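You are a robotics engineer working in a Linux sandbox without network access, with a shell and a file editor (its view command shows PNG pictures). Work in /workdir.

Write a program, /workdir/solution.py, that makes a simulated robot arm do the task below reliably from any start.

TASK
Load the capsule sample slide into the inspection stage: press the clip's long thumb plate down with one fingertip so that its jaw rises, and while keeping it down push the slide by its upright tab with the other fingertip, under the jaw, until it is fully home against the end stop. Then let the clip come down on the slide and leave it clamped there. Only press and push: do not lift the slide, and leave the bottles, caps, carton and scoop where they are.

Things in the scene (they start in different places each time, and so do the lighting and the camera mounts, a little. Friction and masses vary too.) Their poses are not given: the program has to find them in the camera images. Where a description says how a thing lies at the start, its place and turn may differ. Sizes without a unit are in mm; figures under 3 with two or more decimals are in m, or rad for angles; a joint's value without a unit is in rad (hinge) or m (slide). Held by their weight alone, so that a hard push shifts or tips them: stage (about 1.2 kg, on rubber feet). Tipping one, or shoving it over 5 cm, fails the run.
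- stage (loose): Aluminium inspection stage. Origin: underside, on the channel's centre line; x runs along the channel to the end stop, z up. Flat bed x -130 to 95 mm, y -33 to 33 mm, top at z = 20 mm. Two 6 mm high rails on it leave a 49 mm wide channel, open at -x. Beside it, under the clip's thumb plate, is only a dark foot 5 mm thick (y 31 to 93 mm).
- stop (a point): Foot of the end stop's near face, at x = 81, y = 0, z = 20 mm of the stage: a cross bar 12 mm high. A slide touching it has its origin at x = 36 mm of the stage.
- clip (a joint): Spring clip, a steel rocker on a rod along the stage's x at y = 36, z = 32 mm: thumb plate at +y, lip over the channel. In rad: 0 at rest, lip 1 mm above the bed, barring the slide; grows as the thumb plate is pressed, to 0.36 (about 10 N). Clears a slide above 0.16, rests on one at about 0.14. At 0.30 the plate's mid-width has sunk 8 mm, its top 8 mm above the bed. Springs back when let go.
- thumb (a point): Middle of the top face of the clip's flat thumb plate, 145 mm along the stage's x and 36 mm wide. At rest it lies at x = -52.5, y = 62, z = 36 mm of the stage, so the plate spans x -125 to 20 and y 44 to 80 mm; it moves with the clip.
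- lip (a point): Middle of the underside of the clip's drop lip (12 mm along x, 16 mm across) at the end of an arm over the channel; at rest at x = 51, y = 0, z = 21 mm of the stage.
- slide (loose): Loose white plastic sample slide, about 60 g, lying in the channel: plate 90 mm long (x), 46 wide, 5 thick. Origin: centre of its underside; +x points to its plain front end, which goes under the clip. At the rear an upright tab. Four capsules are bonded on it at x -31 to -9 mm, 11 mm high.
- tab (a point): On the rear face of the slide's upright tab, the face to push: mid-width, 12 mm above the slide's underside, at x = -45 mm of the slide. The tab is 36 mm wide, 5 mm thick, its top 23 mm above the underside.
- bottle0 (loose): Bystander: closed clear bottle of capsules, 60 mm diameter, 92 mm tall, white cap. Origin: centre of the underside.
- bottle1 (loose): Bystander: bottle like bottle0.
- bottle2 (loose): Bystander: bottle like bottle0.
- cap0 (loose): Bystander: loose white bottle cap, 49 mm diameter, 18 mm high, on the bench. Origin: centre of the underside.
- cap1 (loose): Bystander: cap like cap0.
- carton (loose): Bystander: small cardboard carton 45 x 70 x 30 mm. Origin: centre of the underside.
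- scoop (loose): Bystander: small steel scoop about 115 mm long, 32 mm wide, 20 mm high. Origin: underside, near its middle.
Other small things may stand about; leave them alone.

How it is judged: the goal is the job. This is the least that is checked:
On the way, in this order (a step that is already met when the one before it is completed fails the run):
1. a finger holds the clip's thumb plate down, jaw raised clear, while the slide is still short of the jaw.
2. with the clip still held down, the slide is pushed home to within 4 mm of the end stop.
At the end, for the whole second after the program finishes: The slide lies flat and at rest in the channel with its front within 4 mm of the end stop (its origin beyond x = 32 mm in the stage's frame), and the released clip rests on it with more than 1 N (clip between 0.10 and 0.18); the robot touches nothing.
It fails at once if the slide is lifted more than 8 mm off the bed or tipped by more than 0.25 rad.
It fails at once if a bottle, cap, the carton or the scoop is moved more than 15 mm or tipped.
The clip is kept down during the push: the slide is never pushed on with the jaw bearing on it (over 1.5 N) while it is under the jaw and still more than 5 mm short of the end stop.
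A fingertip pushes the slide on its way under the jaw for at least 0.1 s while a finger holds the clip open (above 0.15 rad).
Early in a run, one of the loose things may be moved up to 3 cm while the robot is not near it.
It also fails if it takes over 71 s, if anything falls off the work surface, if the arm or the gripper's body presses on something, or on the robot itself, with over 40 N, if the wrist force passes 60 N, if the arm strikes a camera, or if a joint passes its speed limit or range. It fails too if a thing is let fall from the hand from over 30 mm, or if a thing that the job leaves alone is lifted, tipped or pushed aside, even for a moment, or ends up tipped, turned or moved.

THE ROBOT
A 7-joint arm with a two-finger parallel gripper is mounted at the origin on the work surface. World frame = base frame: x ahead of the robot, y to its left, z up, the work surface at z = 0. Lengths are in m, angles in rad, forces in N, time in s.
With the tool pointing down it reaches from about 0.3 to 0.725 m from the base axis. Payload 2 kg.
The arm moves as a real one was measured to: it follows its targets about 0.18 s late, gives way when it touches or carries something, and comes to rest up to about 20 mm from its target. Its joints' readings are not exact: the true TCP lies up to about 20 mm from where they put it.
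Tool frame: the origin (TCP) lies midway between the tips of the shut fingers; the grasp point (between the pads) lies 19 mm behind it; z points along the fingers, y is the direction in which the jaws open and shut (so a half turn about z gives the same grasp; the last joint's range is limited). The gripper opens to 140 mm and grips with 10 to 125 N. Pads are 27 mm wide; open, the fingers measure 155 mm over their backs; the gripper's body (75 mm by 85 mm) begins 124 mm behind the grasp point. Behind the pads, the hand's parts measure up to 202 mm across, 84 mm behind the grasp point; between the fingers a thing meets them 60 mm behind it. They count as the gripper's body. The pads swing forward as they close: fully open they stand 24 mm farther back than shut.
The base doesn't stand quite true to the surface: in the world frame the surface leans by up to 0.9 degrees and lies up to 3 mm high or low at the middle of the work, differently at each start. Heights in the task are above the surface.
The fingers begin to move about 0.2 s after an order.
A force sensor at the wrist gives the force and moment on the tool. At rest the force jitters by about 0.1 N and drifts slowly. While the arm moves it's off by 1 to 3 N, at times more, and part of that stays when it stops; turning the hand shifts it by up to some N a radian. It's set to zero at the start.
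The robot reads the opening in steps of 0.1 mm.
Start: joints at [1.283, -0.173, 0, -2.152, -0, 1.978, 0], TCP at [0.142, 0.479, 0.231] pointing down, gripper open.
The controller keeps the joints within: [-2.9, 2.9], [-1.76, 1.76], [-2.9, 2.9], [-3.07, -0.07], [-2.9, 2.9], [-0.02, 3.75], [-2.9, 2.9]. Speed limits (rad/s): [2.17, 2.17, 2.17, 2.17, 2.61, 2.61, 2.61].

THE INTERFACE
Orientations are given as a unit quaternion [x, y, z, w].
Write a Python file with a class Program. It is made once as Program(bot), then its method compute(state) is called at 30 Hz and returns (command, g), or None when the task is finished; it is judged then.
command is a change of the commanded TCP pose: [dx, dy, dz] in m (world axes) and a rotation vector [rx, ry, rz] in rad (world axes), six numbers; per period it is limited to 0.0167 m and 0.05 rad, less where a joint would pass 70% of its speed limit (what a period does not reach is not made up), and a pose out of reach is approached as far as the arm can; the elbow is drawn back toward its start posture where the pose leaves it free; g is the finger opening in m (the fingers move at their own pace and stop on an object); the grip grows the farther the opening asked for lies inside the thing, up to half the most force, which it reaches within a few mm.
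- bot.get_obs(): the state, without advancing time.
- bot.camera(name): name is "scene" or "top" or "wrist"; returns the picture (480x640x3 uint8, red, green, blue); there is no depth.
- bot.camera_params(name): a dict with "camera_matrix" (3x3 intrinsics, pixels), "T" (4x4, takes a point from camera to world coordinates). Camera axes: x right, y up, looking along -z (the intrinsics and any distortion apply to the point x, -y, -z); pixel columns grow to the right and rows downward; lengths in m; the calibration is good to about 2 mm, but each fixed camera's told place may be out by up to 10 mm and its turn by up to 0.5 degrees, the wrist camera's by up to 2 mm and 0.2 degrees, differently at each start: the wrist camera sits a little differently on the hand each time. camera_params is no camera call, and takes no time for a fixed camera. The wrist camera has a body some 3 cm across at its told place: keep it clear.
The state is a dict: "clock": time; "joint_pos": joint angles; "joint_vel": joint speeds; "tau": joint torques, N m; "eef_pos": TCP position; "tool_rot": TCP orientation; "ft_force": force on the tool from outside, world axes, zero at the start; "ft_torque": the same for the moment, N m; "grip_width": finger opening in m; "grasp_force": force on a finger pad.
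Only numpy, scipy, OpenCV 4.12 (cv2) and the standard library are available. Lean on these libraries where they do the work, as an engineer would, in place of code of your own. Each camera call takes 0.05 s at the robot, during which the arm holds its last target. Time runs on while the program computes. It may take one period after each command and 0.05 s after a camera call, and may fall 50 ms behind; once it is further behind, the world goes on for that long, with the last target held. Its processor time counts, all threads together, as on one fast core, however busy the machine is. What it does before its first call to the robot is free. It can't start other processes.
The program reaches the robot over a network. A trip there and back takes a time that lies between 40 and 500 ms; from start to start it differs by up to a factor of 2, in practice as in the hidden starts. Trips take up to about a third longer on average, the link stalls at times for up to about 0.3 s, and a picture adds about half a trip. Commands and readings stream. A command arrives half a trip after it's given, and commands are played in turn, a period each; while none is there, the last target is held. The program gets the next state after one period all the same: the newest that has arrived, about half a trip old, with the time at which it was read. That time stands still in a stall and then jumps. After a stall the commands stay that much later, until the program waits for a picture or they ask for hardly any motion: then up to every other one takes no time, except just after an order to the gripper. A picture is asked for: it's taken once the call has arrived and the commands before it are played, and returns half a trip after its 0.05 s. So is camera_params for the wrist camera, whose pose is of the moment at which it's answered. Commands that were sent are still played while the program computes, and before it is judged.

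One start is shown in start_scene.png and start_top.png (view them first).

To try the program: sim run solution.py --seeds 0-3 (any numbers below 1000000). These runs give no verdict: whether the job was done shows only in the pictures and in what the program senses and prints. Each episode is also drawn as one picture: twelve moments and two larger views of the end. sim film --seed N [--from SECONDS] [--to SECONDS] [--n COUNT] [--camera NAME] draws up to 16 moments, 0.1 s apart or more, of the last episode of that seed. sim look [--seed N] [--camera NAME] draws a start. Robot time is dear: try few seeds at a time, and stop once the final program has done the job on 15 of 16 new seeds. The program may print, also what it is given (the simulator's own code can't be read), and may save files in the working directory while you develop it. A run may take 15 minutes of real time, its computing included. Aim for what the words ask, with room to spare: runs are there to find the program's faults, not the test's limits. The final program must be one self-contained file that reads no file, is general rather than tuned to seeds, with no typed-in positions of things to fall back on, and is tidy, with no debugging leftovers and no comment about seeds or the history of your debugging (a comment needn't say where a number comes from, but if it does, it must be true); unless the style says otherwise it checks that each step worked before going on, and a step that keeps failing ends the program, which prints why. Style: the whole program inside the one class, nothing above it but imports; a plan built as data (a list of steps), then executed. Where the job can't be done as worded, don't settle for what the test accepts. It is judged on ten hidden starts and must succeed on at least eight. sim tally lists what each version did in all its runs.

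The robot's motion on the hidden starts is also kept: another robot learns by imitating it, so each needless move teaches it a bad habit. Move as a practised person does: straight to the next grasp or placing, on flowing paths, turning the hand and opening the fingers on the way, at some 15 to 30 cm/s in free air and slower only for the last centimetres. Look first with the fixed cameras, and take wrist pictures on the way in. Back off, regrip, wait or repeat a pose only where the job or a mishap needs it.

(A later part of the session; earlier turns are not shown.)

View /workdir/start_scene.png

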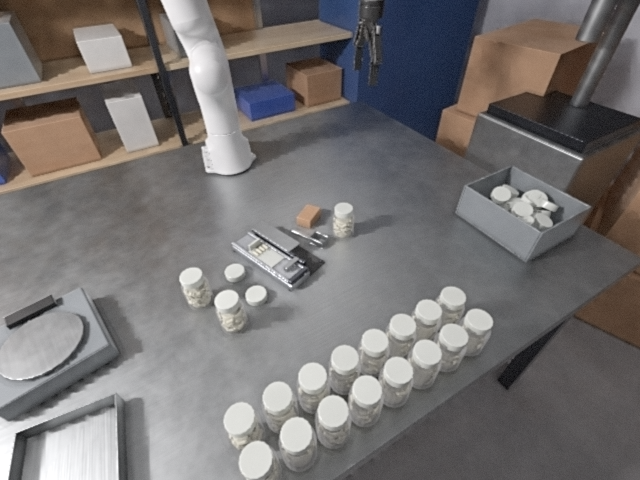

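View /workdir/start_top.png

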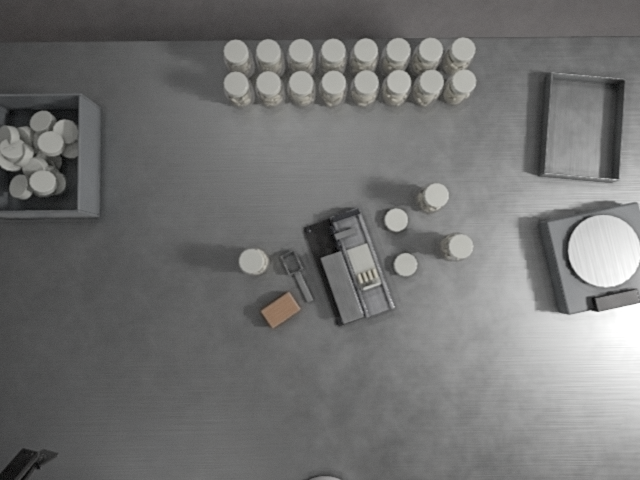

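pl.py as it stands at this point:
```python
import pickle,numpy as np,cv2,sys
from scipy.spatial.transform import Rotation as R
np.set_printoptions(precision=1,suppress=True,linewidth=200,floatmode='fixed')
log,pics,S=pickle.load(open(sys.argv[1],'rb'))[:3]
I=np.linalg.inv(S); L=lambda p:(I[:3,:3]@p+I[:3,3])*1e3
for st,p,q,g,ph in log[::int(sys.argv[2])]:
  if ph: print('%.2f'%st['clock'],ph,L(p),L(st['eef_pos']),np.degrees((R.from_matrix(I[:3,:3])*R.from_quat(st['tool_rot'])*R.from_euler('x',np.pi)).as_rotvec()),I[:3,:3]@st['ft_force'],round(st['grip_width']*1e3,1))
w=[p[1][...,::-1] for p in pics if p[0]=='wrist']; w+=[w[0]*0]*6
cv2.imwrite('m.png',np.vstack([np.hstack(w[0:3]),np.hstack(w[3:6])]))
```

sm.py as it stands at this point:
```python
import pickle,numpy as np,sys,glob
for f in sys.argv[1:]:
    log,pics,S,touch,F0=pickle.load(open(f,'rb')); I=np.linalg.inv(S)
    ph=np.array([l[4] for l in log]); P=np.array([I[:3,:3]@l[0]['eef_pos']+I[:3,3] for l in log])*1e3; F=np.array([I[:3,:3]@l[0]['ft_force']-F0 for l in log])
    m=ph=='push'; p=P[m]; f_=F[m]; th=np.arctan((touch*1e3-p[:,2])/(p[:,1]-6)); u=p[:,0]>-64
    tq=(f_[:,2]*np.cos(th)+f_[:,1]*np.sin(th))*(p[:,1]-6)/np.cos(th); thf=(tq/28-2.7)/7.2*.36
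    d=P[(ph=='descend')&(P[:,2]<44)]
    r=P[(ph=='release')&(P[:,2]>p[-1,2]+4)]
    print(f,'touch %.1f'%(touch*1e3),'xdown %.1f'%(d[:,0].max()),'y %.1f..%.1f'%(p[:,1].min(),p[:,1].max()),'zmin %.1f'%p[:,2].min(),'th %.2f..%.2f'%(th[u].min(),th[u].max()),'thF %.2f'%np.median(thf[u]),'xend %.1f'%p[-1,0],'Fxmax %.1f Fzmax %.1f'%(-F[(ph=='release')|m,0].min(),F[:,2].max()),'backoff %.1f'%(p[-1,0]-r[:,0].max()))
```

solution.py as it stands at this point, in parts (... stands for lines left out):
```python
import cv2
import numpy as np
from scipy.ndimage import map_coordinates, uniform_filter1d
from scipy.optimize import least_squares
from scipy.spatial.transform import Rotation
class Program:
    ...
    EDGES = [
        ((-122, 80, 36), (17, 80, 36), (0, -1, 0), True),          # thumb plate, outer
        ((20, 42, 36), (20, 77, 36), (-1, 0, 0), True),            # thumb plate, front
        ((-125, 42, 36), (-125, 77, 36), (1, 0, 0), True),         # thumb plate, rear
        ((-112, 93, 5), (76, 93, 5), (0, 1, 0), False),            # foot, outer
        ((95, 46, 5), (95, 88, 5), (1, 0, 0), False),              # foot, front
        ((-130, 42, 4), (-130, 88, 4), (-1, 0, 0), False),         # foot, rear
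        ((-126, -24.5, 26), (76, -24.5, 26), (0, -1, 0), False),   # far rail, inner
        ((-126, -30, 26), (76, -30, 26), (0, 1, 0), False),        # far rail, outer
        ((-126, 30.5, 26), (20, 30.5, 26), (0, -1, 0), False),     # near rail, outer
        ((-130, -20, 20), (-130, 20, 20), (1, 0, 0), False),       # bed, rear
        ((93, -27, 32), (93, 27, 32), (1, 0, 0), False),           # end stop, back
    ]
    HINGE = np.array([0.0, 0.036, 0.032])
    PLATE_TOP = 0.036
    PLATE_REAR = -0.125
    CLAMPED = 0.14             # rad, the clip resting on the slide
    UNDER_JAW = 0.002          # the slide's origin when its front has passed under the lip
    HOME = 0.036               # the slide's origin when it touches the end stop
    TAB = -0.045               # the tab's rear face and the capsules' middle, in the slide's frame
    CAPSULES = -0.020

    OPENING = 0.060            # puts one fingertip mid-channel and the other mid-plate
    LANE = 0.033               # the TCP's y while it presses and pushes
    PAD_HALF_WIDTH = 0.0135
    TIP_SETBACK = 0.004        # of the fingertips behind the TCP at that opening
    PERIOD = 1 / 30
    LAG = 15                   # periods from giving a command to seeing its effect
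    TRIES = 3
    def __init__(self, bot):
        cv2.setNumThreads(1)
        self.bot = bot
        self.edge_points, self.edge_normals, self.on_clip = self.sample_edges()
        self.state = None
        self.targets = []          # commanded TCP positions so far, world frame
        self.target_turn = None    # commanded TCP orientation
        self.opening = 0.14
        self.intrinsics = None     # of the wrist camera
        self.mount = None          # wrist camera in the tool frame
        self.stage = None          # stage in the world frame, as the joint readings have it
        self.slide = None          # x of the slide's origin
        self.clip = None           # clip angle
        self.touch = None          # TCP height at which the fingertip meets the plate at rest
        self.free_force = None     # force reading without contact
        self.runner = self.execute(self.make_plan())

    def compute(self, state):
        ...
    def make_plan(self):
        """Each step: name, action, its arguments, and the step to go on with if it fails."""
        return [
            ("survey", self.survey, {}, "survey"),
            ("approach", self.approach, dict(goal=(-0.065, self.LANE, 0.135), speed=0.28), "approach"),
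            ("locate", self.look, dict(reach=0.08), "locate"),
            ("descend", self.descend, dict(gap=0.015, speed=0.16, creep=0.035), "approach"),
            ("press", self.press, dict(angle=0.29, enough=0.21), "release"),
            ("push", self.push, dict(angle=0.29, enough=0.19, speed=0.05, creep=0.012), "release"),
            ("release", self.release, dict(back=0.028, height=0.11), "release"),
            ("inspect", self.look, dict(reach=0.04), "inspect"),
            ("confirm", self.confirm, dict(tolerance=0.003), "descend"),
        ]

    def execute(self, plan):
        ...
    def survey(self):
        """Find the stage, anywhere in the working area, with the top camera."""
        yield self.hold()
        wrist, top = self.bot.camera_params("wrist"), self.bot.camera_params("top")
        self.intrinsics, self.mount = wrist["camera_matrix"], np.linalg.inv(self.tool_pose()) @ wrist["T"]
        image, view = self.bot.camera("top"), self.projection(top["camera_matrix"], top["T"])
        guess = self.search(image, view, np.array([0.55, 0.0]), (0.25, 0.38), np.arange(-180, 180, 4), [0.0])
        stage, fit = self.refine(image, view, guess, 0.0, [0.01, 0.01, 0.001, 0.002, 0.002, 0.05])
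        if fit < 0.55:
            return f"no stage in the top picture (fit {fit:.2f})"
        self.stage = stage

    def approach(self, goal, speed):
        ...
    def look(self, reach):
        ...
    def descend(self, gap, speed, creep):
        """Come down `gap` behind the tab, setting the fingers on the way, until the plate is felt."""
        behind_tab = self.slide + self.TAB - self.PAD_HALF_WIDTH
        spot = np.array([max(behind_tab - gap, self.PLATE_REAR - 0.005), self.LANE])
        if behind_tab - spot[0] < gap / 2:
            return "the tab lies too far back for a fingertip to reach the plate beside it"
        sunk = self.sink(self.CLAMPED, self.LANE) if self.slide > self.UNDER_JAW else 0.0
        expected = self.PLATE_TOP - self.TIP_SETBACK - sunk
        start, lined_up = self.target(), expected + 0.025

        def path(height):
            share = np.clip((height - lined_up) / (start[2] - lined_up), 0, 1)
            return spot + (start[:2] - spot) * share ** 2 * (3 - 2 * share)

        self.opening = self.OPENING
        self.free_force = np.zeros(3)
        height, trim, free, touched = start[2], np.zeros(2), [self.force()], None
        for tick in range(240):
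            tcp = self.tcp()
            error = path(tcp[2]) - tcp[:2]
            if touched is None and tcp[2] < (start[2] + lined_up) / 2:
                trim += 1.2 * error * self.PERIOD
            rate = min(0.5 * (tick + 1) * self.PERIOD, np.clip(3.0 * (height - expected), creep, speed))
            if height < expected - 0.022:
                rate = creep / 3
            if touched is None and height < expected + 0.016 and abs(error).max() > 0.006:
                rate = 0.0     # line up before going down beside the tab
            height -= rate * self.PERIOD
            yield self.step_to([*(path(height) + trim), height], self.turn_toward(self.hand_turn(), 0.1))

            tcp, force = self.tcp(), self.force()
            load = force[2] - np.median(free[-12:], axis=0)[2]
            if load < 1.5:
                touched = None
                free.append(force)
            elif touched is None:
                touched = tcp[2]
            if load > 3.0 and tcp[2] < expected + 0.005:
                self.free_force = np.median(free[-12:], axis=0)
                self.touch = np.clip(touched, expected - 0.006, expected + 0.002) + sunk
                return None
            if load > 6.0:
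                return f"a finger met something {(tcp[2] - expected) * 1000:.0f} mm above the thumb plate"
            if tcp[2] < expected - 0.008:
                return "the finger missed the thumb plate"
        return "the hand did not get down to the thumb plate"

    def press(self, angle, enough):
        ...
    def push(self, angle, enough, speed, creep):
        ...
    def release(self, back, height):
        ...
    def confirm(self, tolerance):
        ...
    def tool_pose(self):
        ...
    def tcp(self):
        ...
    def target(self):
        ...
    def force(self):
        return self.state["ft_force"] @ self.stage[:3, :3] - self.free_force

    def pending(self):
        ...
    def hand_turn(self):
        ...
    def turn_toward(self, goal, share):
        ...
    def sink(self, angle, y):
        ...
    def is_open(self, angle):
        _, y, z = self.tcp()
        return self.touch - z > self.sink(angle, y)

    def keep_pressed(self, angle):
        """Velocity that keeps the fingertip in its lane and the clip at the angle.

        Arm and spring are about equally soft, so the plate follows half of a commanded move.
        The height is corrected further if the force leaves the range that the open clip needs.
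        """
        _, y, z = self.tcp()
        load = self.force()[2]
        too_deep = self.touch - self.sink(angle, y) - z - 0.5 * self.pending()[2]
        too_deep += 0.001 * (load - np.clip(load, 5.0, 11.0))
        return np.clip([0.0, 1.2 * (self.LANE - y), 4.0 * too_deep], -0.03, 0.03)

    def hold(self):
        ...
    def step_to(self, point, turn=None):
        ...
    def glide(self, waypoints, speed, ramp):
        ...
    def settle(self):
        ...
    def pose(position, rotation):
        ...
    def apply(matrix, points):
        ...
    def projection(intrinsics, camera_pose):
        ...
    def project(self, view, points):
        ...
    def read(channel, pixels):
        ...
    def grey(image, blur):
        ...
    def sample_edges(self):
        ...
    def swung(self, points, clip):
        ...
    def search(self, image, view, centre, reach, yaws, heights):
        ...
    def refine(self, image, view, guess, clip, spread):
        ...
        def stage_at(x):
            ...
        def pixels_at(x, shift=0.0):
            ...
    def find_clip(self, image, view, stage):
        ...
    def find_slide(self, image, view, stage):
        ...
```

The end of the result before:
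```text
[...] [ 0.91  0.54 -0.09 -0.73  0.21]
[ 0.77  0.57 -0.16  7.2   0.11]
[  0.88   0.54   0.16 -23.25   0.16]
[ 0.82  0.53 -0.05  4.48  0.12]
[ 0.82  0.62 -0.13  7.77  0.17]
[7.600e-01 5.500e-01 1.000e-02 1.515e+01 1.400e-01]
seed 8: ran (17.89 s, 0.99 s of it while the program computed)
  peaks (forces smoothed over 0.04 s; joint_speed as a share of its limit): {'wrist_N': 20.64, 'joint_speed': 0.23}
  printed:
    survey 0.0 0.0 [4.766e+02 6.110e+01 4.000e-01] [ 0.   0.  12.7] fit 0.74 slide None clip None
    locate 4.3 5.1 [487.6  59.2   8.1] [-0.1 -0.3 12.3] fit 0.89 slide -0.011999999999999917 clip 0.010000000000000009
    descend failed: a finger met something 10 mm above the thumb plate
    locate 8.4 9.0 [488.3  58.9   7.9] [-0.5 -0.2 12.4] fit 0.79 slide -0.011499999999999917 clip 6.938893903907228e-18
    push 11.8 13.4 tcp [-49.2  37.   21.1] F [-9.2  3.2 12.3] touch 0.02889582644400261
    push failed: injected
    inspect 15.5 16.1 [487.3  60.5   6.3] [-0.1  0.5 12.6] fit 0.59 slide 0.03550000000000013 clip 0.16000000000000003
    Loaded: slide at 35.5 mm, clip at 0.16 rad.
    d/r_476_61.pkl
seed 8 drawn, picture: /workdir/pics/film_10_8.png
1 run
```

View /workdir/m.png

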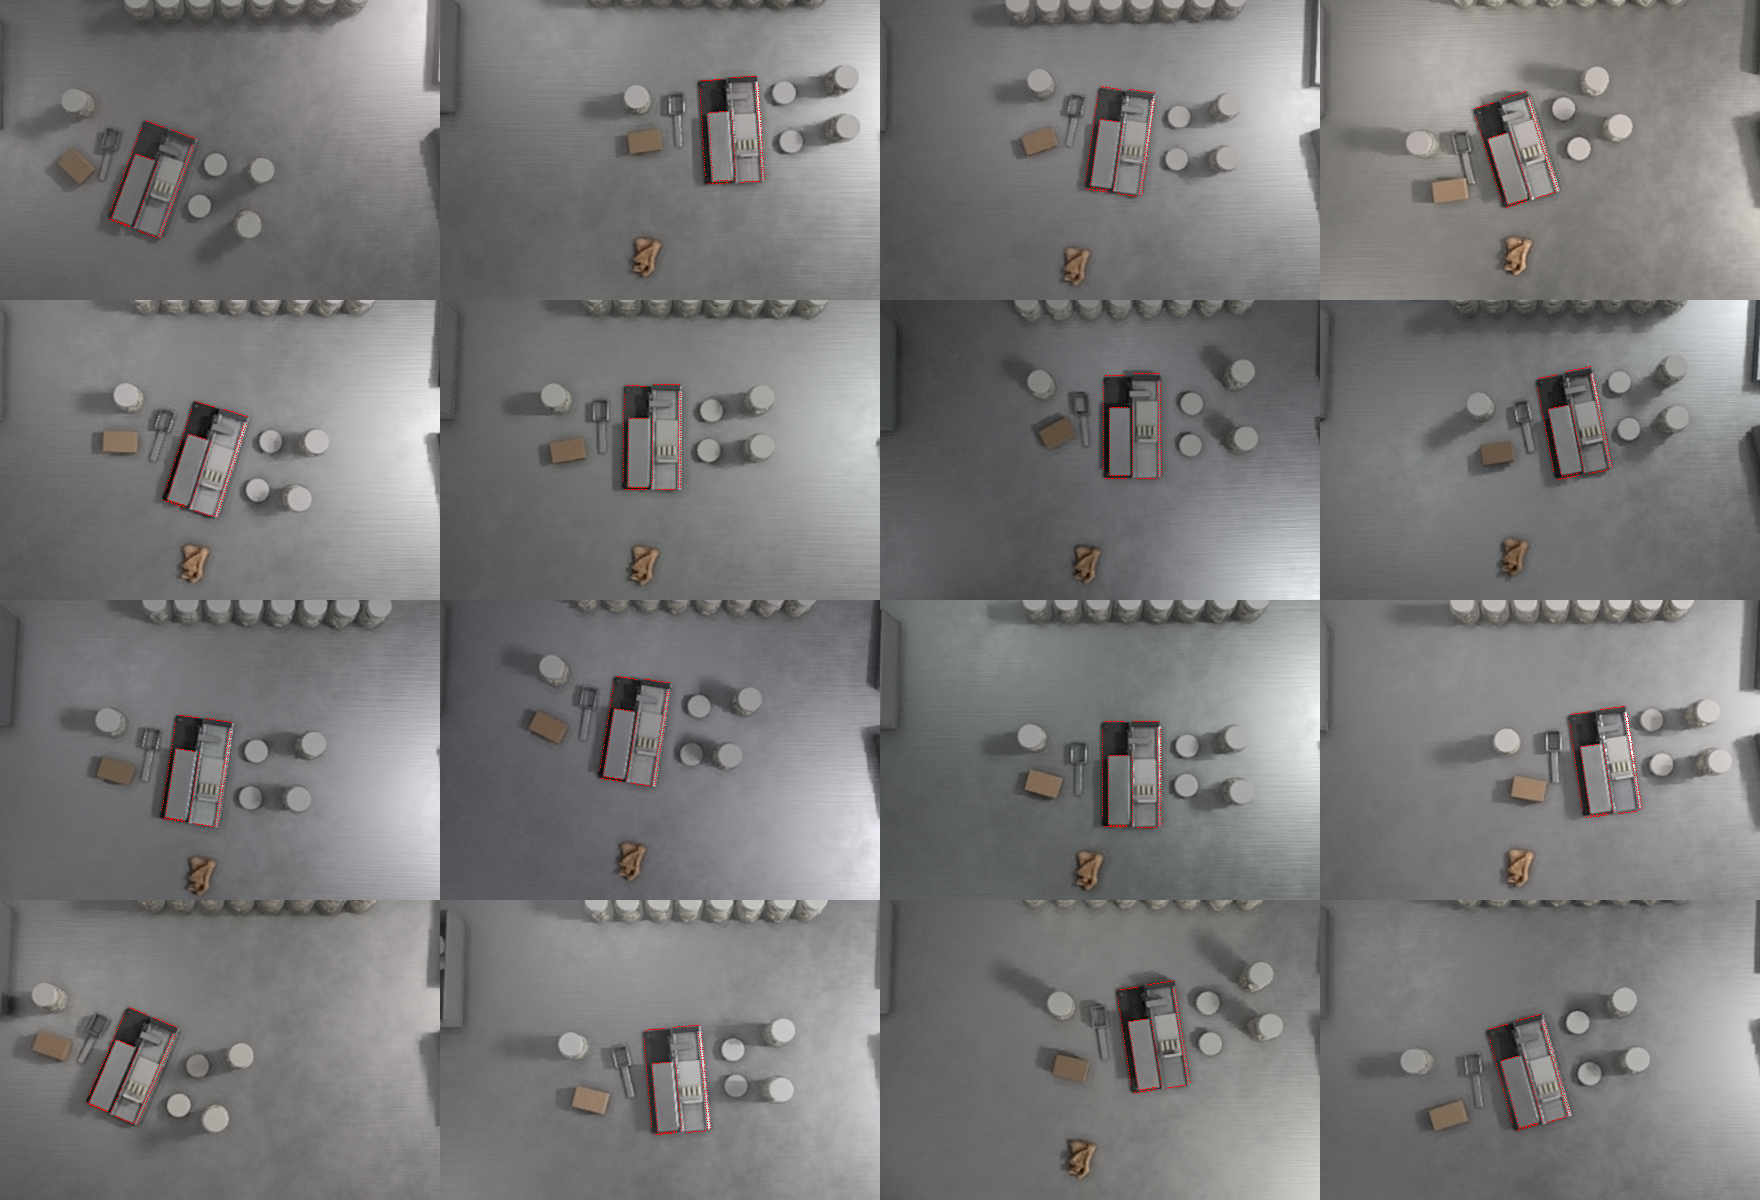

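```bash
cd /workdir; python3 pl.py d/r_476_61.pkl 3 | tail -n +36; python3 sm.py d/r_*
```

```text
5.57 descend [-69.3  34.9  92.5] [-84.1  35.1 127.4] [ 0.0  0.7 -0.3] [0.2 0.7 0.2] 139.9
5.67 descend [-65.1  33.9  76.5] [-84.1  35.1 127.4] [ 0.0  0.7 -0.3] [-0.1  0.5 -0.0] 139.9
5.79 descend [-62.8  33.4  63.5] [-83.1  35.2 127.1] [ 0.0  0.6 -0.4] [0.5 0.8 0.1] 134.1
5.88 descend [-62.1  33.3  54.0] [-81.0  35.1 125.4] [ 0.0  0.4 -0.5] [-0.4  0.8  0.4] 111.4
5.98 descend [-62.1  33.3  47.1] [-77.4  35.1 119.2] [ 0.0  0.1 -0.5] [ 0.4 -0.2  0.3] 86.4
6.09 descend [-62.1  33.4  42.0] [-73.3  34.8 106.2] [ 0.1 -0.2 -0.5] [-0.6  0.1  0.6] 61.1
6.19 descend [-62.0  33.4  38.3] [-70.2  34.0  90.7] [ 0.1 -0.2 -0.6] [0.0 1.3 0.5] 60.0
6.29 descend [-61.7  33.5  34.8] [-68.1  32.9  75.3] [-0.0  0.0 -0.6] [ 0.1  0.5 -0.5] 60.0
6.39 descend [-61.2  33.7  31.3] [-66.7  32.1  62.2] [-0.1  0.3 -0.6] [ 0.2  0.7 -0.7] 60.0
6.49 descend [-60.8  33.9  27.8] [-65.9  31.7  52.3] [-0.3  0.5 -0.6] [ 0.4  0.2 -0.1] 60.0
6.59 descend [-60.3  34.1  24.3] [-65.6  31.7  45.6] [-0.3  0.6 -0.6] [ 0.6  0.5 -0.6] 60.0
6.65 descend [-59.9  34.3  20.8] [-65.5  31.6  42.9] [-0.3  0.7 -0.6] [-0.1  0.6 -0.1] 60.0
6.78 descend [-59.5  34.6  17.3] [-65.0  31.8  39.1] [-0.3  0.7 -0.6] [0.2 0.5 0.3] 60.0
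6.89 approach [-59.5  34.6  20.1] [-64.7  31.8  38.5] [-0.3  0.6 -0.7] [-3.4  0.2  8.5] 60.0
6.97 approach [-59.5  34.5  27.1] [-64.7  31.8  38.5] [-0.3  0.6 -0.8] [-2.7  0.2  7.8] 60.0
7.08 approach [-59.5  34.4  38.3] [-64.7  31.8  38.4] [-0.2  0.6 -0.9] [-3.9  0.2 10.8] 60.0
7.17 approach [-59.6  34.4  53.7] [-64.6  31.8  38.3] [-0.2  0.5 -0.9] [-5.0 -0.1 13.6] 60.0
7.29 approach [-60.2  34.1  72.2] [-64.5  31.8  38.3] [-0.2  0.5 -1.0] [-5.8 -0.1 15.5] 60.0
7.38 approach [-61.2  33.9  90.8] [-64.5  31.8  38.3] [-0.2  0.5 -1.1] [-5.6 -0.1 14.3] 60.0
7.48 approach [-62.2  33.6 108.0] [-64.4  31.8  38.4] [-0.3  0.5 -1.0] [-5.5  0.1 12.7] 60.0
7.59 approach [-63.1  33.3 121.1] [-64.2  31.9  38.7] [-0.3  0.4 -1.0] [-1.4  0.2  2.1] 60.0
7.69 approach [-64.1  33.1 129.9] [-62.2  32.3  40.5] [-0.3  0.2 -0.8] [-0.4  0.3 -1.1] 60.0
7.79 approach [-65.0  32.9 134.5] [-59.5  32.9  48.1] [-0.3  0.0 -0.8] [ 0.7  1.2 -0.9] 60.0
7.89 approach [-65.7  32.8 135.3] [-58.1  33.3  62.9] [-0.3  0.1 -0.7] [ 0.4  0.8 -1.4] 60.0
7.97 approach [-65.7  32.8 135.3] [-57.2  33.4  77.3] [-0.2  0.1 -0.7] [0.1 0.8 0.2] 60.0
8.07 approach [-65.7  32.8 135.3] [-56.7  33.4  98.6] [-0.0 -0.2 -0.8] [0.3 0.9 0.2] 60.0
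8.18 approach [-65.7  32.8 135.3] [-57.4  33.3 115.9] [ 0.1 -0.6 -0.8] [-1.3 -0.1  0.8] 60.0
8.28 approach [-65.7  32.8 135.3] [-58.8  33.1 125.9] [ 0.1 -0.9 -0.9] [0.2 0.6 0.8] 60.0
8.39 locate [-65.7  32.8 135.3] [-60.0  32.9 131.0] [ 0.1 -1.0 -0.9] [-0.2  0.5  0.3] 60.0
9.18 descend [-65.8  32.8 132.0] [-60.4  31.2 132.1] [-0.2 -1.1 -0.8] [ 0.2  0.6 -0.1] 60.0
9.31 descend [-66.8  32.8 123.6] [-60.4  31.2 132.1] [-0.2 -1.1 -0.8] [ 0.2  0.7 -0.2] 60.0
9.38 descend [-70.3  32.9 110.3] [-60.4  31.2 132.1] [-0.2 -1.1 -0.8] [0.3 0.7 0.1] 60.0
9.49 descend [-76.0  32.9  94.3] [-60.4  31.2 132.1] [-0.2 -1.1 -0.8] [0.3 0.9 0.1] 60.0
9.57 descend [-81.4  33.0  78.5] [-60.4  31.2 132.1] [-0.2 -1.1 -0.8] [ 0.3  0.8 -0.0] 60.0
9.71 descend [-84.3  33.0  65.9] [-60.6  31.2 131.8] [-0.3 -1.0 -0.7] [0.3 0.5 0.7] 60.0
9.81 descend [-85.0  33.0  56.7] [-63.6  31.3 128.8] [-0.3 -0.6 -0.7] [0.9 0.2 1.6] 60.0
9.88 descend [-85.0  33.0  50.0] [-67.4  31.3 124.3] [-0.4 -0.1 -0.7] [0.3 0.5 1.4] 60.0
9.99 descend [-85.0  33.0  45.1] [-72.6  31.6 111.4] [-0.4  0.2 -0.7] [0.4 0.3 0.4] 60.0
10.07 descend [-85.0  33.0  41.5] [-76.3  31.8  99.9] [-0.4  0.2 -0.6] [0.2 0.4 0.9] 60.0
10.20 descend [-84.7  33.1  38.0] [-83.7  32.0  78.4] [-0.4  0.4 -0.6] [ 0.1  0.6 -0.6] 60.0
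10.27 descend [-84.4  33.2  34.5] [-86.6  32.1  69.2] [-0.4  0.5 -0.6] [ 0.6  1.3 -0.4] 60.0
10.41 descend [-83.9  33.3  31.0] [-89.3  32.0  55.7] [-0.5  0.6 -0.6] [ 0.1  1.3 -0.5] 60.0
10.50 descend [-83.4  33.5  27.5] [-89.2  31.8  50.4] [-0.5  0.7 -0.6] [-0.4  0.9 -0.7] 60.0
10.57 descend [-82.9  33.6  24.0] [-88.9  31.7  47.5] [-0.5  0.7 -0.6] [-0.3  1.0 -0.0] 60.0
10.71 descend [-82.5  33.8  20.5] [-88.2  31.7  42.8] [-0.5  0.6 -0.5] [0.1 0.5 0.2] 60.0
10.78 descend [-82.2  33.9  17.0] [-87.9  31.8  40.8] [-0.5  0.6 -0.5] [ 0.5  0.6 -0.2] 60.0
10.90 descend [-81.9  34.1  13.5] [-87.3  31.9  37.0] [-0.5  0.6 -0.5] [-0.1  0.4 -0.3] 60.0
11.01 descend [-81.6  34.2  10.0] [-86.9  32.1  33.4] [-0.6  0.5 -0.5] [0.3 1.0 0.0] 60.0
11.02 descend [-81.4  34.3   8.8] [-86.8  32.1  33.1] [-0.6  0.5 -0.5] [0.4 1.1 0.1] 60.0
11.02 descend [-81.2  34.4   7.6] [-86.8  32.1  33.1] [-0.6  0.5 -0.5] [0.4 1.1 0.1] 60.0
11.28 press [-81.2  34.5   6.7] [-86.6  32.6  28.3] [-0.5  0.6 -0.4] [-2.3  1.0  6.6] 60.0
11.40 press [-81.2  34.5   5.8] [-86.5  32.7  26.8] [-0.5  0.6 -0.4] [-2.7  0.4  7.3] 60.0
11.51 press [-81.2  34.5   4.7] [-86.5  32.7  26.4] [-0.5  0.6 -0.4] [-3.1  0.6  8.0] 60.0
11.60 press [-81.2  34.6   3.7] [-86.5  32.7  25.9] [-0.5  0.6 -0.4] [-3.3  0.3  8.8] 60.0
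11.68 press [-81.2  34.6   3.0] [-86.4  32.6  24.7] [-0.5  0.6 -0.3] [-3.7 -0.1  9.8] 60.0
11.79 press [-81.2  34.7   2.8] [-86.4  32.5  23.3] [-0.5  0.6 -0.3] [-4.2 -0.4 11.3] 60.0
11.90 push [-77.9  33.8   4.2] [-86.4  32.5  23.0] [-0.5  0.6 -0.3] [-5.4 -0.2 14.4] 60.0
11.99 push [-70.3  31.8   5.7] [-86.4  32.5  23.0] [-0.5  0.6 -0.3] [-5.3 -0.3 14.2] 60.0
12.11 push [-62.4  29.7   6.7] [-86.3  32.5  23.0] [-0.5  0.6 -0.2] [-5.4 -0.3 14.3] 60.0
12.21 push [-55.6  28.6   7.1] [-86.3  32.5  23.0] [-0.5  0.6 -0.2] [-5.7 -0.3 15.0] 60.0
12.29 push [-50.1  28.4   7.4] [-86.3  32.5  22.9] [-0.5  0.6 -0.2] [-5.9 -0.4 15.7] 60.0
12.40 push [-45.1  28.4   7.9] [-86.3  32.5  22.9] [-0.5  0.6 -0.2] [-6.0 -0.4 16.3] 60.0
12.51 push [-40.1  28.5   8.7] [-86.3  32.5  22.9] [-0.5  0.6 -0.2] [-6.1 -0.3 16.3] 60.0
12.61 push [-35.1  28.6   9.4] [-86.2  32.4  22.9] [-0.4  0.6 -0.2] [-6.7  0.3 15.5] 60.0
12.69 push [-30.1  28.7  10.2] [-85.8  32.3  22.9] [-0.4  0.5 -0.1] [-10.3   1.1  17.4] 60.0
12.81 push [-25.1  28.7  10.5] [-83.6  32.8  22.8] [-0.2  0.5  0.1] [-7.7  2.9 12.5] 60.0
12.90 push [-20.1  28.7  10.0] [-78.9  33.6  22.4] [-0.1  0.5  0.1] [-8.3  3.5 13.7] 60.0
12.99 push [-15.1  28.5  10.1] [-73.3  34.7  21.9] [-0.1  0.5  0.2] [-8.7  3.7 13.2] 60.0
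13.11 push [-10.1  28.2  10.7] [-66.6  35.7  21.5] [-0.1  0.4  0.2] [-9.4  4.3 13.9] 60.0
13.21 push [-5.2 27.8 10.6] [-61.2  36.4  21.3] [-0.1  0.3  0.3] [-9.6  4.2 12.3] 60.0
13.30 push [-1.5 27.4 10.7] [-56.4  36.7  21.2] [-0.1  0.2  0.3] [-8.7  4.9 13.3] 60.0
13.41 push [ 1.4 26.9 10.4] [-51.1  37.0  21.2] [-0.1  0.2  0.3] [-8.4  3.9 10.7] 60.0
13.51 release [-1.5 26.8 10.5] [-46.1  37.1  21.0] [-0.1  0.2  0.3] [-8.7  3.4 12.3] 60.0
13.60 release [-10.3  26.8  11.0] [-41.6  37.2  21.0] [-0.1  0.2  0.3] [-8.7  4.4 12.3] 60.0
13.70 release [-24.5  26.8  11.7] [-36.7  37.3  21.0] [-0.1  0.2  0.3] [-8.1  4.6 10.4] 60.0
13.80 release [-40.5  26.8  12.5] [-31.5  37.2  21.0] [-0.1  0.2  0.2] [-7.8  5.0 11.4] 60.0
13.87 release [-56.4  26.8  13.4] [-28.0  37.2  21.0] [-0.1  0.2  0.2] [-8.0  4.5 11.0] 60.0
14.00 release [-69.0  27.0  17.7] [-24.7  37.1  21.1] [-0.0  0.6  0.1] [-10.4   5.2  11.7] 60.0
14.10 release [-76.9  27.6  27.0] [-24.7  37.0  21.0] [ 0.0  1.0 -0.0] [-11.2   5.6  13.4] 60.0
14.18 release [-80.0  28.5  41.3] [-24.8  37.0  20.9] [ 0.0  1.1 -0.1] [-10.8   5.4  14.3] 60.0
14.29 release [-81.7  29.6  57.1] [-25.1  37.0  20.8] [ 0.0  1.1 -0.1] [-7.5  5.4 14.3] 60.0
14.41 release [-83.3  30.6  73.0] [-25.6  37.0  20.7] [ 0.1  0.9 -0.1] [-0.4  5.5 10.2] 60.0
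14.50 release [-85.0  31.6  88.9] [-26.0  37.0  20.8] [ 0.1  0.2 -0.1] [4.0 6.2 7.5] 60.0
14.57 release [-86.3  32.4 101.2] [-26.7  37.2  21.3] [ 0.1 -0.6 -0.1] [5.8 6.5 7.1] 60.0
14.71 release [-87.0  32.9 108.2] [-35.7  35.9  24.9] [ 0.1 -1.5 -0.3] [5.0 3.5 5.3] 60.0
14.75 release [-87.2  33.0 110.0] [-39.4  35.2  26.8] [ 0.2 -1.6 -0.5] [4.1 2.9 4.3] 60.0
14.87 release [-87.2  33.0 110.0] [-56.4  32.9  30.8] [ 0.2 -0.9 -0.8] [-1.4  0.1 -2.2] 60.0
15.00 release [-87.2  33.0 110.0] [-71.4  32.0  41.1] [ 0.3  0.1 -0.9] [-1.3  0.1 -0.3] 60.0
15.11 release [-87.2  33.0 110.0] [-75.5  32.6  56.7] [ 0.4  0.2 -0.9] [ 0.7  1.2 -1.3] 60.0
15.21 release [-87.2  33.0 110.0] [-78.7  33.6  72.7] [ 0.4  0.0 -0.8] [ 0.3  1.1 -1.4] 60.0
15.30 release [-87.2  33.0 110.0] [-80.9  34.3  86.7] [ 0.4 -0.2 -0.6] [ 0.1  1.4 -0.5] 60.0
15.41 release [-87.2  33.0 110.0] [-82.4  34.9  99.3] [ 0.4 -0.6 -0.5] [0.3 1.2 0.5] 60.0
15.50 release [-87.2  33.0 110.0] [-82.8  35.1 105.3] [ 0.4 -0.9 -0.5] [0.0 0.9 1.2] 60.0
16.28 confirm [-87.2  33.0 110.0] [-83.0  35.3 107.3] [ 0.4 -1.0 -0.5] [ 0.1  0.5 -0.3] 60.0
d/r_476_61.pkl touch 28.9 xdown -65.0 y 32.3..37.0 zmin 21.2 th 0.24..0.25 thF 0.59 xend -51.1 Fxmax 12.2 Fzmax 18.3 backoff -13.1
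```

```bash
cd /workdir; python3 - <<'E'
s=open('solution.py').read()
def rep(a,b):
    global s
    assert a in s,a
    s=s.replace(a,b)
rep("fit < 0.55","fit < 0.45")
rep("    CLAMPED = 0.14 ","    PRELOAD = 2.7              # N at the fingertip before the plate gives\n    SPRING = 750.0             # N/m at the fingertip after that\n    CLAMPED = 0.14 ")
rep("height, trim, free, touched = start[2], np.zeros(2), [self.force()], None","height, trim = start[2], np.zeros(2)\n        free, free_height, touching = [self.force()], start[2], False")
rep("if touched is None and tcp[2] <","if not touching and tcp[2] <")
rep("if touched is None and height <","if not touching and height <")
a=s.index("            tcp, force = self.tcp(), self.force()"); b=s.index('''        return "the hand did not get down''')
s=s[:a]+'''            z, force = self.tcp()[2], self.force()
            self.free_force = np.median(free[-12:], axis=0)
            load = self.force()[2]
            touching = load > 1.5
            if not touching:
                free.append(self.state["ft_force"] @ self.stage[:3, :3])
                free_height = z
            if load > 3.0 and z < expected + 0.005:
                # The link may have skipped the first touch: the load tells how far the plate has sunk.
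                touch = min(z + (load - self.PRELOAD) / self.SPRING, free_height)
                self.touch = np.clip(touch, expected - 0.004, expected + 0.003) + sunk
                return None
            if load > 5.0:
                return f"a finger met something {(z - expected) * 1000:.0f} mm above the thumb plate"
            if z < expected - 0.008:
                return "the finger missed the thumb plate"
'''+s[b:]
rep('''            z, force = self.tcp()[2], self.force()
            self.free_force = np.median(free[-12:], axis=0)
            load = self.force()[2]
''','''            self.free_force = np.median(free[-12:], axis=0)
            z, load = self.tcp()[2], self.force()[2]
''')
rep('free.append(self.state["ft_force"] @ self.stage[:3, :3])','free.append(self.state["ft_force"])')
rep("        self.free_force = np.zeros(3)\n","")
rep("[self.force()], start[2], False",'[self.state["ft_force"]], start[2], False')
rep('''return self.state["ft_force"] @ self.stage[:3, :3] - self.free_force''','''return (self.state["ft_force"] - self.free_force) @ self.stage[:3, :3]''')
rep("# force reading without contact","# force reading without contact, world frame")
rep('''        _, y, z = self.tcp()
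        return self.touch - z > self.sink(angle, y)
''','''        """Whether the clip is past the angle, by the fingertip's height or by a load near the full one."""
        _, y, z = self.tcp()
        return self.touch - z > self.sink(angle, y) or self.force()[2] > 10
''')
rep('''        The height is corrected further if the force leaves the range that the open clip needs.
''','''        The force overrules the height if it leaves the range that the open clip needs.
''')
rep('''        too_deep = self.touch - self.sink(angle, y) - z - 0.5 * self.pending()[2]
        too_deep += 0.001 * (load - np.clip(load, 5.0, 11.0))
''','''        too_deep = np.clip(self.touch - self.sink(angle, y) - z, (load - 11.0) / self.SPRING, (load - 4.5) / self.SPRING)
        too_deep -= 0.5 * self.pending()[2]
''')
open('solution.py','w').write(s)
E
sed -i "s/I\[:3,:3\]@l\[0\]\['ft_force'\]-F0/I[:3,:3]@(l[0]['ft_force']-F0)/" sm.py
cat solution.py wrap.txt > dev.py; cp dev.py fault.py;  cat >> fault.py <<'E'
    np_=0
    def push(s,**k):
        s.np_+=1
        if s.np_==1:
            k=dict(k,speed=0.02)
            for c in super().push(**k):
                if s.tcp()[0]>-0.052: return 'injected'
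                yield c
        return (yield from super().push(**k))
E
rm d/r_*; sim run fault.py --seeds 9; sim run dev.py --seeds 8,10,11; python3 sm.py d/r_*
```

```text
seed 9: ran (19.02 s, 0.9 s of it while the program computed)
  peaks (forces smoothed over 0.04 s; joint_speed as a share of its limit): {'wrist_N': 12.0, 'joint_speed': 0.21}
  printed:
    survey 0.0 0.0 [ 5.967e+02 -2.170e+01  2.000e-01] [  0.    0.  -19.6] fit 0.88 slide None clip None
    locate 4.1 4.5 [598.1 -33.8   7.7] [ -0.2  -0.4 -20. ] fit 0.84 slide -0.009999999999999915 clip 0.050000000000000024
    push 6.8 9.1 tcp [-51.5  36.   22.3] F [-6.1  1.1  6.6] touch 0.03221782222870615
    push failed: injected
    inspect 10.7 11.1 [598.1 -33.6   6.2] [ -0.1   0.3 -19.8] fit 0.64 slide 0.01700000000000011 clip 0.14000000000000004
    confirm failed: the slide is 19 mm short of the end stop
    push 13.7 15.3 tcp [-24.6  33.5  23.8] F [-7.7  2.2  7.3] touch 0.03344053071501115
    inspect 16.9 17.3 [597.8 -34.6   6.9] [ -0.3  -0.3 -19.9] fit 0.74 slide 0.03550000000000013 clip 0.15000000000000002
    Loaded: slide at 35.5 mm, clip at 0.15 rad.
    d/r_596_-21.pkl
seed 9 drawn, picture: /workdir/pics/film_11_9.png
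1 run
seed 8: ran (13.97 s, 0.82 s of it while the program computed)
  peaks (forces smoothed over 0.04 s; joint_speed as a share of its limit): {'wrist_N': 13.77, 'joint_speed': 0.23}
  printed:
    survey 0.0 0.0 [4.766e+02 6.110e+01 4.000e-01] [ 0.   0.  12.7] fit 0.74 slide None clip None
    locate 4.3 5.1 [487.6  59.2   8.1] [-0.1 -0.3 12.3] fit 0.89 slide -0.011999999999999917 clip 0.010000000000000009
    push 7.4 9.6 tcp [-24.2  34.5  22.5] F [-8.4  3.8  9.1] touch 0.03221377587531321
    inspect 11.4 12.1 [487.6  60.    7.8] [-0.3 -0.2 12.5] fit 0.79 slide 0.03500000000000013 clip 0.16000000000000003
    Loaded: slide at 35.0 mm, clip at 0.16 rad.
    d/r_476_61.pkl
seed 10: ran (14.12 s, 0.81 s of it while the program computed)
  peaks (forces smoothed over 0.04 s; joint_speed as a share of its limit): {'wrist_N': 14.51, 'joint_speed': 0.24}
  printed:
    survey 0.0 0.0 [ 6.048e+02 -9.770e+01  3.000e-01] [  0.    0.  -16.8] fit 0.93 slide None clip None
    locate 4.5 5.2 [ 616.3 -112.1    8.3] [ -0.2  -0.2 -16.9] fit 0.89 slide -0.024499999999999928 clip 0.040000000000000015
    push 7.6 10.0 tcp [-25.6  37.7  22.4] F [-9.9  3.5  8.4] touch 0.03346259501034855
    inspect 11.8 12.4 [ 616.5 -111.5    7.5] [ -0.4  -0.2 -16.7] fit 0.77 slide 0.03550000000000013 clip 0.16000000000000003
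    Loaded: slide at 35.5 mm, clip at 0.16 rad.
    d/r_604_-97.pkl
seed 11: ran (13.76 s, 0.78 s of it while the program computed)
  peaks (forces smoothed over 0.04 s; joint_speed as a share of its limit): {'wrist_N': 11.66, 'joint_speed': 0.2}
  printed:
    survey 0.0 0.0 [5.315e+02 8.040e+01 2.000e-01] [  0.    0.  -21.5] fit 0.83 slide None clip None
    locate 4.1 4.7 [557.9  74.4   5.1] [  0.2  -1.2 -22.4] fit 0.80 slide -0.036999999999999936 clip 0.07
    push 7.1 9.6 tcp [-26.9  35.7  22.7] F [-7.6  2.3  7.2] touch 0.032734436536558206
    inspect 11.3 11.9 [557.6  75.3   3.5] [  0.2  -1.2 -22.2] fit 0.77 slide 0.03500000000000013 clip 0.15000000000000002
    Loaded: slide at 35.0 mm, clip at 0.15 rad.
    d/r_531_80.pkl
seed 8 drawn, picture: /workdir/pics/film_14_8.png
seed 10 drawn, picture: /workdir/pics/film_14_10.png
seed 11 drawn, picture: /workdir/pics/film_14_11.png
3 run
d/r_476_61.pkl touch 32.2 xdown -87.0 y 32.7..35.2 zmin 21.7 th 0.33..0.35 thF 0.36 xend -24.2 Fxmax 10.0 Fzmax 11.0 backoff 1.5
d/r_531_80.pkl touch 32.7 xdown -110.4 y 30.7..36.5 zmin 22.1 th 0.32..0.34 thF 0.26 xend -26.9 Fxmax 9.2 Fzmax 10.1 backoff 3.0
d/r_596_-21.pkl touch 33.4 xdown -55.9 y 31.5..36.0 zmin 22.3 th 0.24..0.37 thF 0.27 xend -24.5 Fxmax 8.9 Fzmax 9.1 backoff 1.7
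d/r_604_-97.pkl touch 33.5 xdown -99.9 y 31.0..38.1 zmin 22.1 th 0.33..0.34 thF 0.37 xend -25.6 Fxmax 11.1 Fzmax 11.8 backoff 1.8
```

```bash
cd /workdir; python3 - <<'E'
s=open('solution.py').read()
def rep(a,b):
    global s
    assert a in s,a
    s=s.replace(a,b)
rep("angle=0.29, enough=0.21","angle=0.27, enough=0.21")
rep("angle=0.29, enough=0.19","angle=0.27, enough=0.19")
rep('''        too_deep = np.clip(self.touch - self.sink(angle, y) - z, (load - 11.0) / self.SPRING, (load - 4.5) / self.SPRING)
        too_deep -= 0.5 * self.pending()[2]
''','''        too_deep = self.touch - self.sink(angle, y) - z
        too_deep = np.clip(too_deep, (load - 11.0) / self.SPRING, (load - 4.5) / self.SPRING)
        too_deep -= 0.5 * self.pending()[2]
''')
open('solution.py','w').write(s)
E
sed -n 30,290p solution.py; awk 'length>120' solution.py; cat solution.py wrap.txt > dev.py; rm d/r_*; sim run dev.py --seeds 12-13; python3 sm.py d/r_*
```

```text
    ]
    HINGE = np.array([0.0, 0.036, 0.032])
    PLATE_TOP = 0.036
    PLATE_REAR = -0.125
    PRELOAD = 2.7              # N at the fingertip before the plate gives
    SPRING = 750.0             # N/m at the fingertip after that
    CLAMPED = 0.14             # rad, the clip resting on the slide
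    UNDER_JAW = 0.002          # the slide's origin when its front has passed under the lip
    HOME = 0.036               # the slide's origin when it touches the end stop
    TAB = -0.045               # the tab's rear face and the capsules' middle, in the slide's frame
    CAPSULES = -0.020

    OPENING = 0.060            # puts one fingertip mid-channel and the other mid-plate
    LANE = 0.033               # the TCP's y while it presses and pushes
    PAD_HALF_WIDTH = 0.0135
    TIP_SETBACK = 0.004        # of the fingertips behind the TCP at that opening

    PERIOD = 1 / 30
    LAG = 15                   # periods from giving a command to seeing its effect
    TRIES = 3

    def __init__(self, bot):
        cv2.setNumThreads(1)
        self.bot = bot
        self.edge_points, self.edge_normals, self.on_clip = self.sample_edges()
        self.state = None
        self.targets = []          # commanded TCP positions so far, world frame
        self.target_turn = None    # commanded TCP orientation
        self.opening = 0.14
        self.intrinsics = None     # of the wrist camera
        self.mount = None          # wrist camera in the tool frame
        self.stage = None          # stage in the world frame, as the joint readings have it
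        self.slide = None          # x of the slide's origin
        self.clip = None           # clip angle
        self.touch = None          # TCP height at which the fingertip meets the plate at rest
        self.free_force = None     # force reading without contact, world frame
        self.runner = self.execute(self.make_plan())

    def compute(self, state):
        self.state = state
        if not self.targets:
            self.targets.append(np.array(state["eef_pos"]))
            self.target_turn = Rotation.from_quat(state["tool_rot"])
        command = next(self.runner, None)
        return None if command is None else (command, self.opening)

    # ---- Plan ----

    def make_plan(self):
        """Each step: name, action, its arguments, and the step to go on with if it fails."""
        return [
            ("survey", self.survey, {}, "survey"),
            ("approach", self.approach, dict(goal=(-0.065, self.LANE, 0.135), speed=0.28), "approach"),
            ("locate", self.look, dict(reach=0.08), "locate"),
            ("descend", self.descend, dict(gap=0.015, speed=0.16, creep=0.035), "approach"),
            ("press", self.press, dict(angle=0.27, enough=0.21), "release"),
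            ("push", self.push, dict(angle=0.27, enough=0.19, speed=0.05, creep=0.012), "release"),
            ("release", self.release, dict(back=0.028, height=0.11), "release"),
            ("inspect", self.look, dict(reach=0.04), "inspect"),
            ("confirm", self.confirm, dict(tolerance=0.003), "descend"),
        ]

    def execute(self, plan):
        """Actions yield commands, and return None on success or else what went wrong."""
        names = [step[0] for step in plan]
        failures = dict.fromkeys(names, 0)
        index = 0
        while index < len(plan):
            name, action, arguments, fallback = plan[index]
            fault = yield from action(**arguments)
            if fault is None:
                index += 1
                continue
            failures[name] += 1
            print(f"{name} failed: {fault}")
            index = names.index(fallback)
            if failures[name] == self.TRIES:
                if fallback in ("approach", "release"):      # these take the hand clear
                    _, action, arguments, _ = plan[index]
                    yield from action(**arguments)
                print(f"Giving up: {name} failed {self.TRIES} times.")
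                return
        print(f"Loaded: slide at {self.slide * 1000:.1f} mm, clip at {self.clip:.2f} rad.")

    # ---- Steps ----

    def survey(self):
        """Find the stage, anywhere in the working area, with the top camera."""
        yield self.hold()
        wrist, top = self.bot.camera_params("wrist"), self.bot.camera_params("top")
        self.intrinsics, self.mount = wrist["camera_matrix"], np.linalg.inv(self.tool_pose()) @ wrist["T"]
        image, view = self.bot.camera("top"), self.projection(top["camera_matrix"], top["T"])
        guess = self.search(image, view, np.array([0.55, 0.0]), (0.25, 0.38), np.arange(-180, 180, 4), [0.0])
        stage, fit = self.refine(image, view, guess, 0.0, [0.01, 0.01, 0.001, 0.002, 0.002, 0.05])
        if fit < 0.45:
            return f"no stage in the top picture (fit {fit:.2f})"
        self.stage = stage

    def approach(self, goal, speed):
        """Fly to above the stage, turning the hand in line with it on the way."""
        clear = np.maximum(self.target(), [-np.inf, -np.inf, goal[2]])
        yield from self.glide([clear, goal], speed, ramp=0.6)
        yield from self.settle()
        miss = np.linalg.norm(self.tcp() - goal)
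        if miss > 0.04:
            return f"the hand is {miss * 1000:.0f} mm from its place above the stage"

    def look(self, reach):
        """Measure stage, clip and slide with the wrist camera, which cancels the joints' errors."""
        yield self.hold()
        image = self.bot.camera("wrist")
        self.state = self.bot.get_obs()
        view = self.projection(self.intrinsics, self.tool_pose() @ self.mount)
        yaw = np.degrees(np.arctan2(self.stage[1, 0], self.stage[0, 0]))
        guess = self.search(image, view, self.stage[:2, 3], (reach, reach), yaw + np.arange(-15, 16, 3),
                            self.stage[2, 3] + reach * np.linspace(-0.3, 0.3, 5))
        spread = [0.01, 0.01, 0.02, 0.008, 0.008, 0.05]
        for clip in (0.0, self.CLAMPED):
            stage, fit = self.refine(image, view, guess, clip, spread)
            slide = self.find_slide(image, view, stage)
            if slide is None or slide < self.UNDER_JAW:
                break
        if fit < 0.42:
            return f"no stage in the wrist picture (fit {fit:.2f})"
        if slide is None:
            return "no slide in the channel"
        self.stage, self.slide, self.clip = stage, slide, self.find_clip(image, view, stage)

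    def descend(self, gap, speed, creep):
        """Come down `gap` behind the tab, setting the fingers on the way, until the plate is felt."""
        behind_tab = self.slide + self.TAB - self.PAD_HALF_WIDTH
        spot = np.array([max(behind_tab - gap, self.PLATE_REAR - 0.005), self.LANE])
        if behind_tab - spot[0] < gap / 2:
            return "the tab lies too far back for a fingertip to reach the plate beside it"
        sunk = self.sink(self.CLAMPED, self.LANE) if self.slide > self.UNDER_JAW else 0.0
        expected = self.PLATE_TOP - self.TIP_SETBACK - sunk
        start, lined_up = self.target(), expected + 0.025

        def path(height):
            share = np.clip((height - lined_up) / (start[2] - lined_up), 0, 1)
            return spot + (start[:2] - spot) * share ** 2 * (3 - 2 * share)

        self.opening = self.OPENING
        height, trim = start[2], np.zeros(2)
        free, free_height, touching = [self.state["ft_force"]], start[2], False
        for tick in range(240):
            tcp = self.tcp()
            error = path(tcp[2]) - tcp[:2]
            if not touching and tcp[2] < (start[2] + lined_up) / 2:
                trim += 1.2 * error * self.PERIOD
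            rate = min(0.5 * (tick + 1) * self.PERIOD, np.clip(3.0 * (height - expected), creep, speed))
            if height < expected - 0.022:
                rate = creep / 3
            if not touching and height < expected + 0.016 and abs(error).max() > 0.006:
                rate = 0.0     # line up before going down beside the tab
            height -= rate * self.PERIOD
            yield self.step_to([*(path(height) + trim), height], self.turn_toward(self.hand_turn(), 0.1))

            self.free_force = np.median(free[-12:], axis=0)
            z, load = self.tcp()[2], self.force()[2]
            touching = load > 1.5
            if not touching:
                free.append(self.state["ft_force"])
                free_height = z
            if load > 3.0 and z < expected + 0.005:
                # The link may have skipped the first touch: the load tells how far the plate has sunk.
                touch = min(z + (load - self.PRELOAD) / self.SPRING, free_height)
                self.touch = np.clip(touch, expected - 0.004, expected + 0.003) + sunk
                return None
            if load > 5.0:
                return f"a finger met something {(z - expected) * 1000:.0f} mm above the thumb plate"
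            if z < expected - 0.008:
                return "the finger missed the thumb plate"
        return "the hand did not get down to the thumb plate"

    def press(self, angle, enough):
        """Press the thumb plate toward `angle`, until height and force both show the jaw raised."""
        for _ in range(120):
            if self.is_open(enough) and self.force()[2] > 5:
                return None
            if self.force()[2] > 16:
                break
            yield self.step_to(self.target() + self.keep_pressed(angle) * self.PERIOD)
        return "the thumb plate did not go down"

    def push(self, angle, enough, speed, creep):
        """Push along the channel, the clip held open, until the end stop halts the slide."""
        home = self.HOME + self.TAB - self.PAD_HALF_WIDTH
        start = self.target()[0]
        track = []                 # time, x, force against the push
        for tick in range(360):
            now, x, drag = self.state["clock"], self.tcp()[0], -self.force()[0]
            track.append((now, x, drag))
            times, xs, drags = np.array(track).T
            sliding = drags[(xs > max(x - 0.015, xs[0] + 0.002)) & (xs < x - 0.001)]
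            rise = np.median(drags[-3:]) - np.median(sliding) if len(sliding) else 0.0
            halted = x - np.interp(now - 0.2, times, xs) < 0.0006
            if halted and rise > 1.2 and x > home - 0.008:
                return None
            if rise > 6 or drag > 18:
                return f"the slide jammed {(home - x) * 1000:.0f} mm short of the end stop"
            if x > home + 0.008:
                return "no end stop felt"

            velocity = self.keep_pressed(angle)
            if self.is_open(enough):
                # The first stretch only loads the soft arm. It is taken faster, and leans up toward
                # the hinge, because the fingertip runs down the sloping plate once it glides.
                loading = np.clip((start + 0.03 - self.target()[0]) / 0.015, 0, 1)
                remaining = home - x - self.pending()[0] + 0.02 * loading
                velocity[0] = min(0.5 * (tick + 1) * self.PERIOD,
                                  np.clip(3.0 * remaining, creep, speed * (1 + 0.6 * loading)))
                velocity[1:] += np.array([-0.28, 0.12]) * loading * velocity[0]
            yield self.step_to(self.target() + velocity * self.PERIOD)
        return "the slide did not get home in time"

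    def release(self, back, height):
        """Ease off the tab first, so as not to drag it up, then rise and let the clip come down."""
        x, _, z = self.tcp()
        level = min(self.target()[2] + 0.004, z)
        yield from self.glide([(x - back, self.target()[1], level), (x - back - 0.01, self.LANE, height)],
                              speed=0.16, ramp=0.3)
        yield from self.settle()
        if self.tcp()[2] < height - 0.04:
            return "the hand did not come clear"

    def confirm(self, tolerance):
        """Judge from the last look whether the slide is home with the clip down on it."""
        yield self.hold()
        if self.slide < self.HOME - tolerance:
            return f"the slide is {(self.HOME - self.slide) * 1000:.0f} mm short of the end stop"
        if abs(self.clip - self.CLAMPED) > 0.09:
            return f"the clip stands at {self.clip:.2f} rad, not on the slide"

    # ---- Motion ----

    def tool_pose(self):
        return self.pose(self.state["eef_pos"], Rotation.from_quat(self.state["tool_rot"]))

    def tcp(self):
        return self.apply(np.linalg.inv(self.stage), self.state["eef_pos"])

    def target(self):
        return self.apply(np.linalg.inv(self.stage), self.targets[-1])

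    def force(self):
        return (self.state["ft_force"] - self.free_force) @ self.stage[:3, :3]

    def pending(self):
        """Commanded motion whose effect cannot be seen yet."""
        return (self.targets[-1] - self.targets[-self.LAG:][0]) @ self.stage[:3, :3]

    def hand_turn(self):
        return Rotation.from_matrix(self.stage[:3, :3]) * Rotation.from_euler("x", np.pi)

    def turn_toward(self, goal, share):
        return Rotation.from_rotvec(share * (goal * self.target_turn.inv()).as_rotvec()) * self.target_turn

    def sink(self, angle, y):
        """How far the plate has gone down under the fingertip at a clip angle, with the TCP at y."""
        return (y + self.OPENING / 2 - self.HINGE[1]) * np.tan(angle)
seed 12: ran (13.6 s, 0.75 s of it while the program computed)
  peaks (forces smoothed over 0.04 s; joint_speed as a share of its limit): {'wrist_N': 12.22, 'joint_speed': 0.2}
  printed:
    survey 0.0 0.0 [5.413e+02 5.130e+01 1.000e-01] [  0.   0. -15.] fit 0.94 slide None clip None
    locate 3.9 4.4 [552.8  36.6   8.8] [ -0.2  -0.5 -15.4] fit 0.77 slide -0.030499999999999933 clip 0.06000000000000002
    push 7.3 10.0 tcp [-25.5  36.2  20.8] F [-7.8  3.6  7.2] touch 0.029859688921687853
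    inspect 11.6 11.9 [552.7  36.8   8.6] [  0.   -1.2 -15.3] fit 0.73 slide 0.03500000000000013 clip 0.16000000000000003
    Loaded: slide at 35.0 mm, clip at 0.16 rad.
    d/r_541_51.pkl
seed 13: ran (13.48 s, 0.78 s of it while the program computed)
  peaks (forces smoothed over 0.04 s; joint_speed as a share of its limit): {'wrist_N': 11.7, 'joint_speed': 0.25}
  printed:
    survey 0.0 0.0 [612.7 -18.5   0.8] [  0.    0.  -10.8] fit 0.98 slide None clip None
    locate 4.2 4.5 [615.  -32.7   8.8] [ -0.   -0.4 -11.7] fit 0.89 slide -0.03849999999999994 clip 0.050000000000000024
    push 6.9 9.6 tcp [-24.1  34.4  23.9] F [-7.2  1.3  6.8] touch 0.03225168166712996
    inspect 11.3 11.8 [615.1 -33.1   7.7] [  0.   -0.3 -11.5] fit 0.74 slide 0.03550000000000013 clip 0.16000000000000003
    Loaded: slide at 35.5 mm, clip at 0.16 rad.
    d/r_612_-18.pkl
seed 12 drawn, picture: /workdir/pics/film_16_12.png
seed 13 drawn, picture: /workdir/pics/film_16_13.png
2 run
d/r_541_51.pkl touch 29.9 xdown -104.8 y 32.0..37.2 zmin 19.8 th 0.29..0.31 thF 0.31 xend -25.5 Fxmax 8.6 Fzmax 9.3 backoff 2.0
d/r_612_-18.pkl touch 32.3 xdown -114.8 y 31.0..34.7 zmin 23.4 th 0.28..0.30 thF 0.20 xend -24.1 Fxmax 8.6 Fzmax 8.4 backoff 6.3
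```

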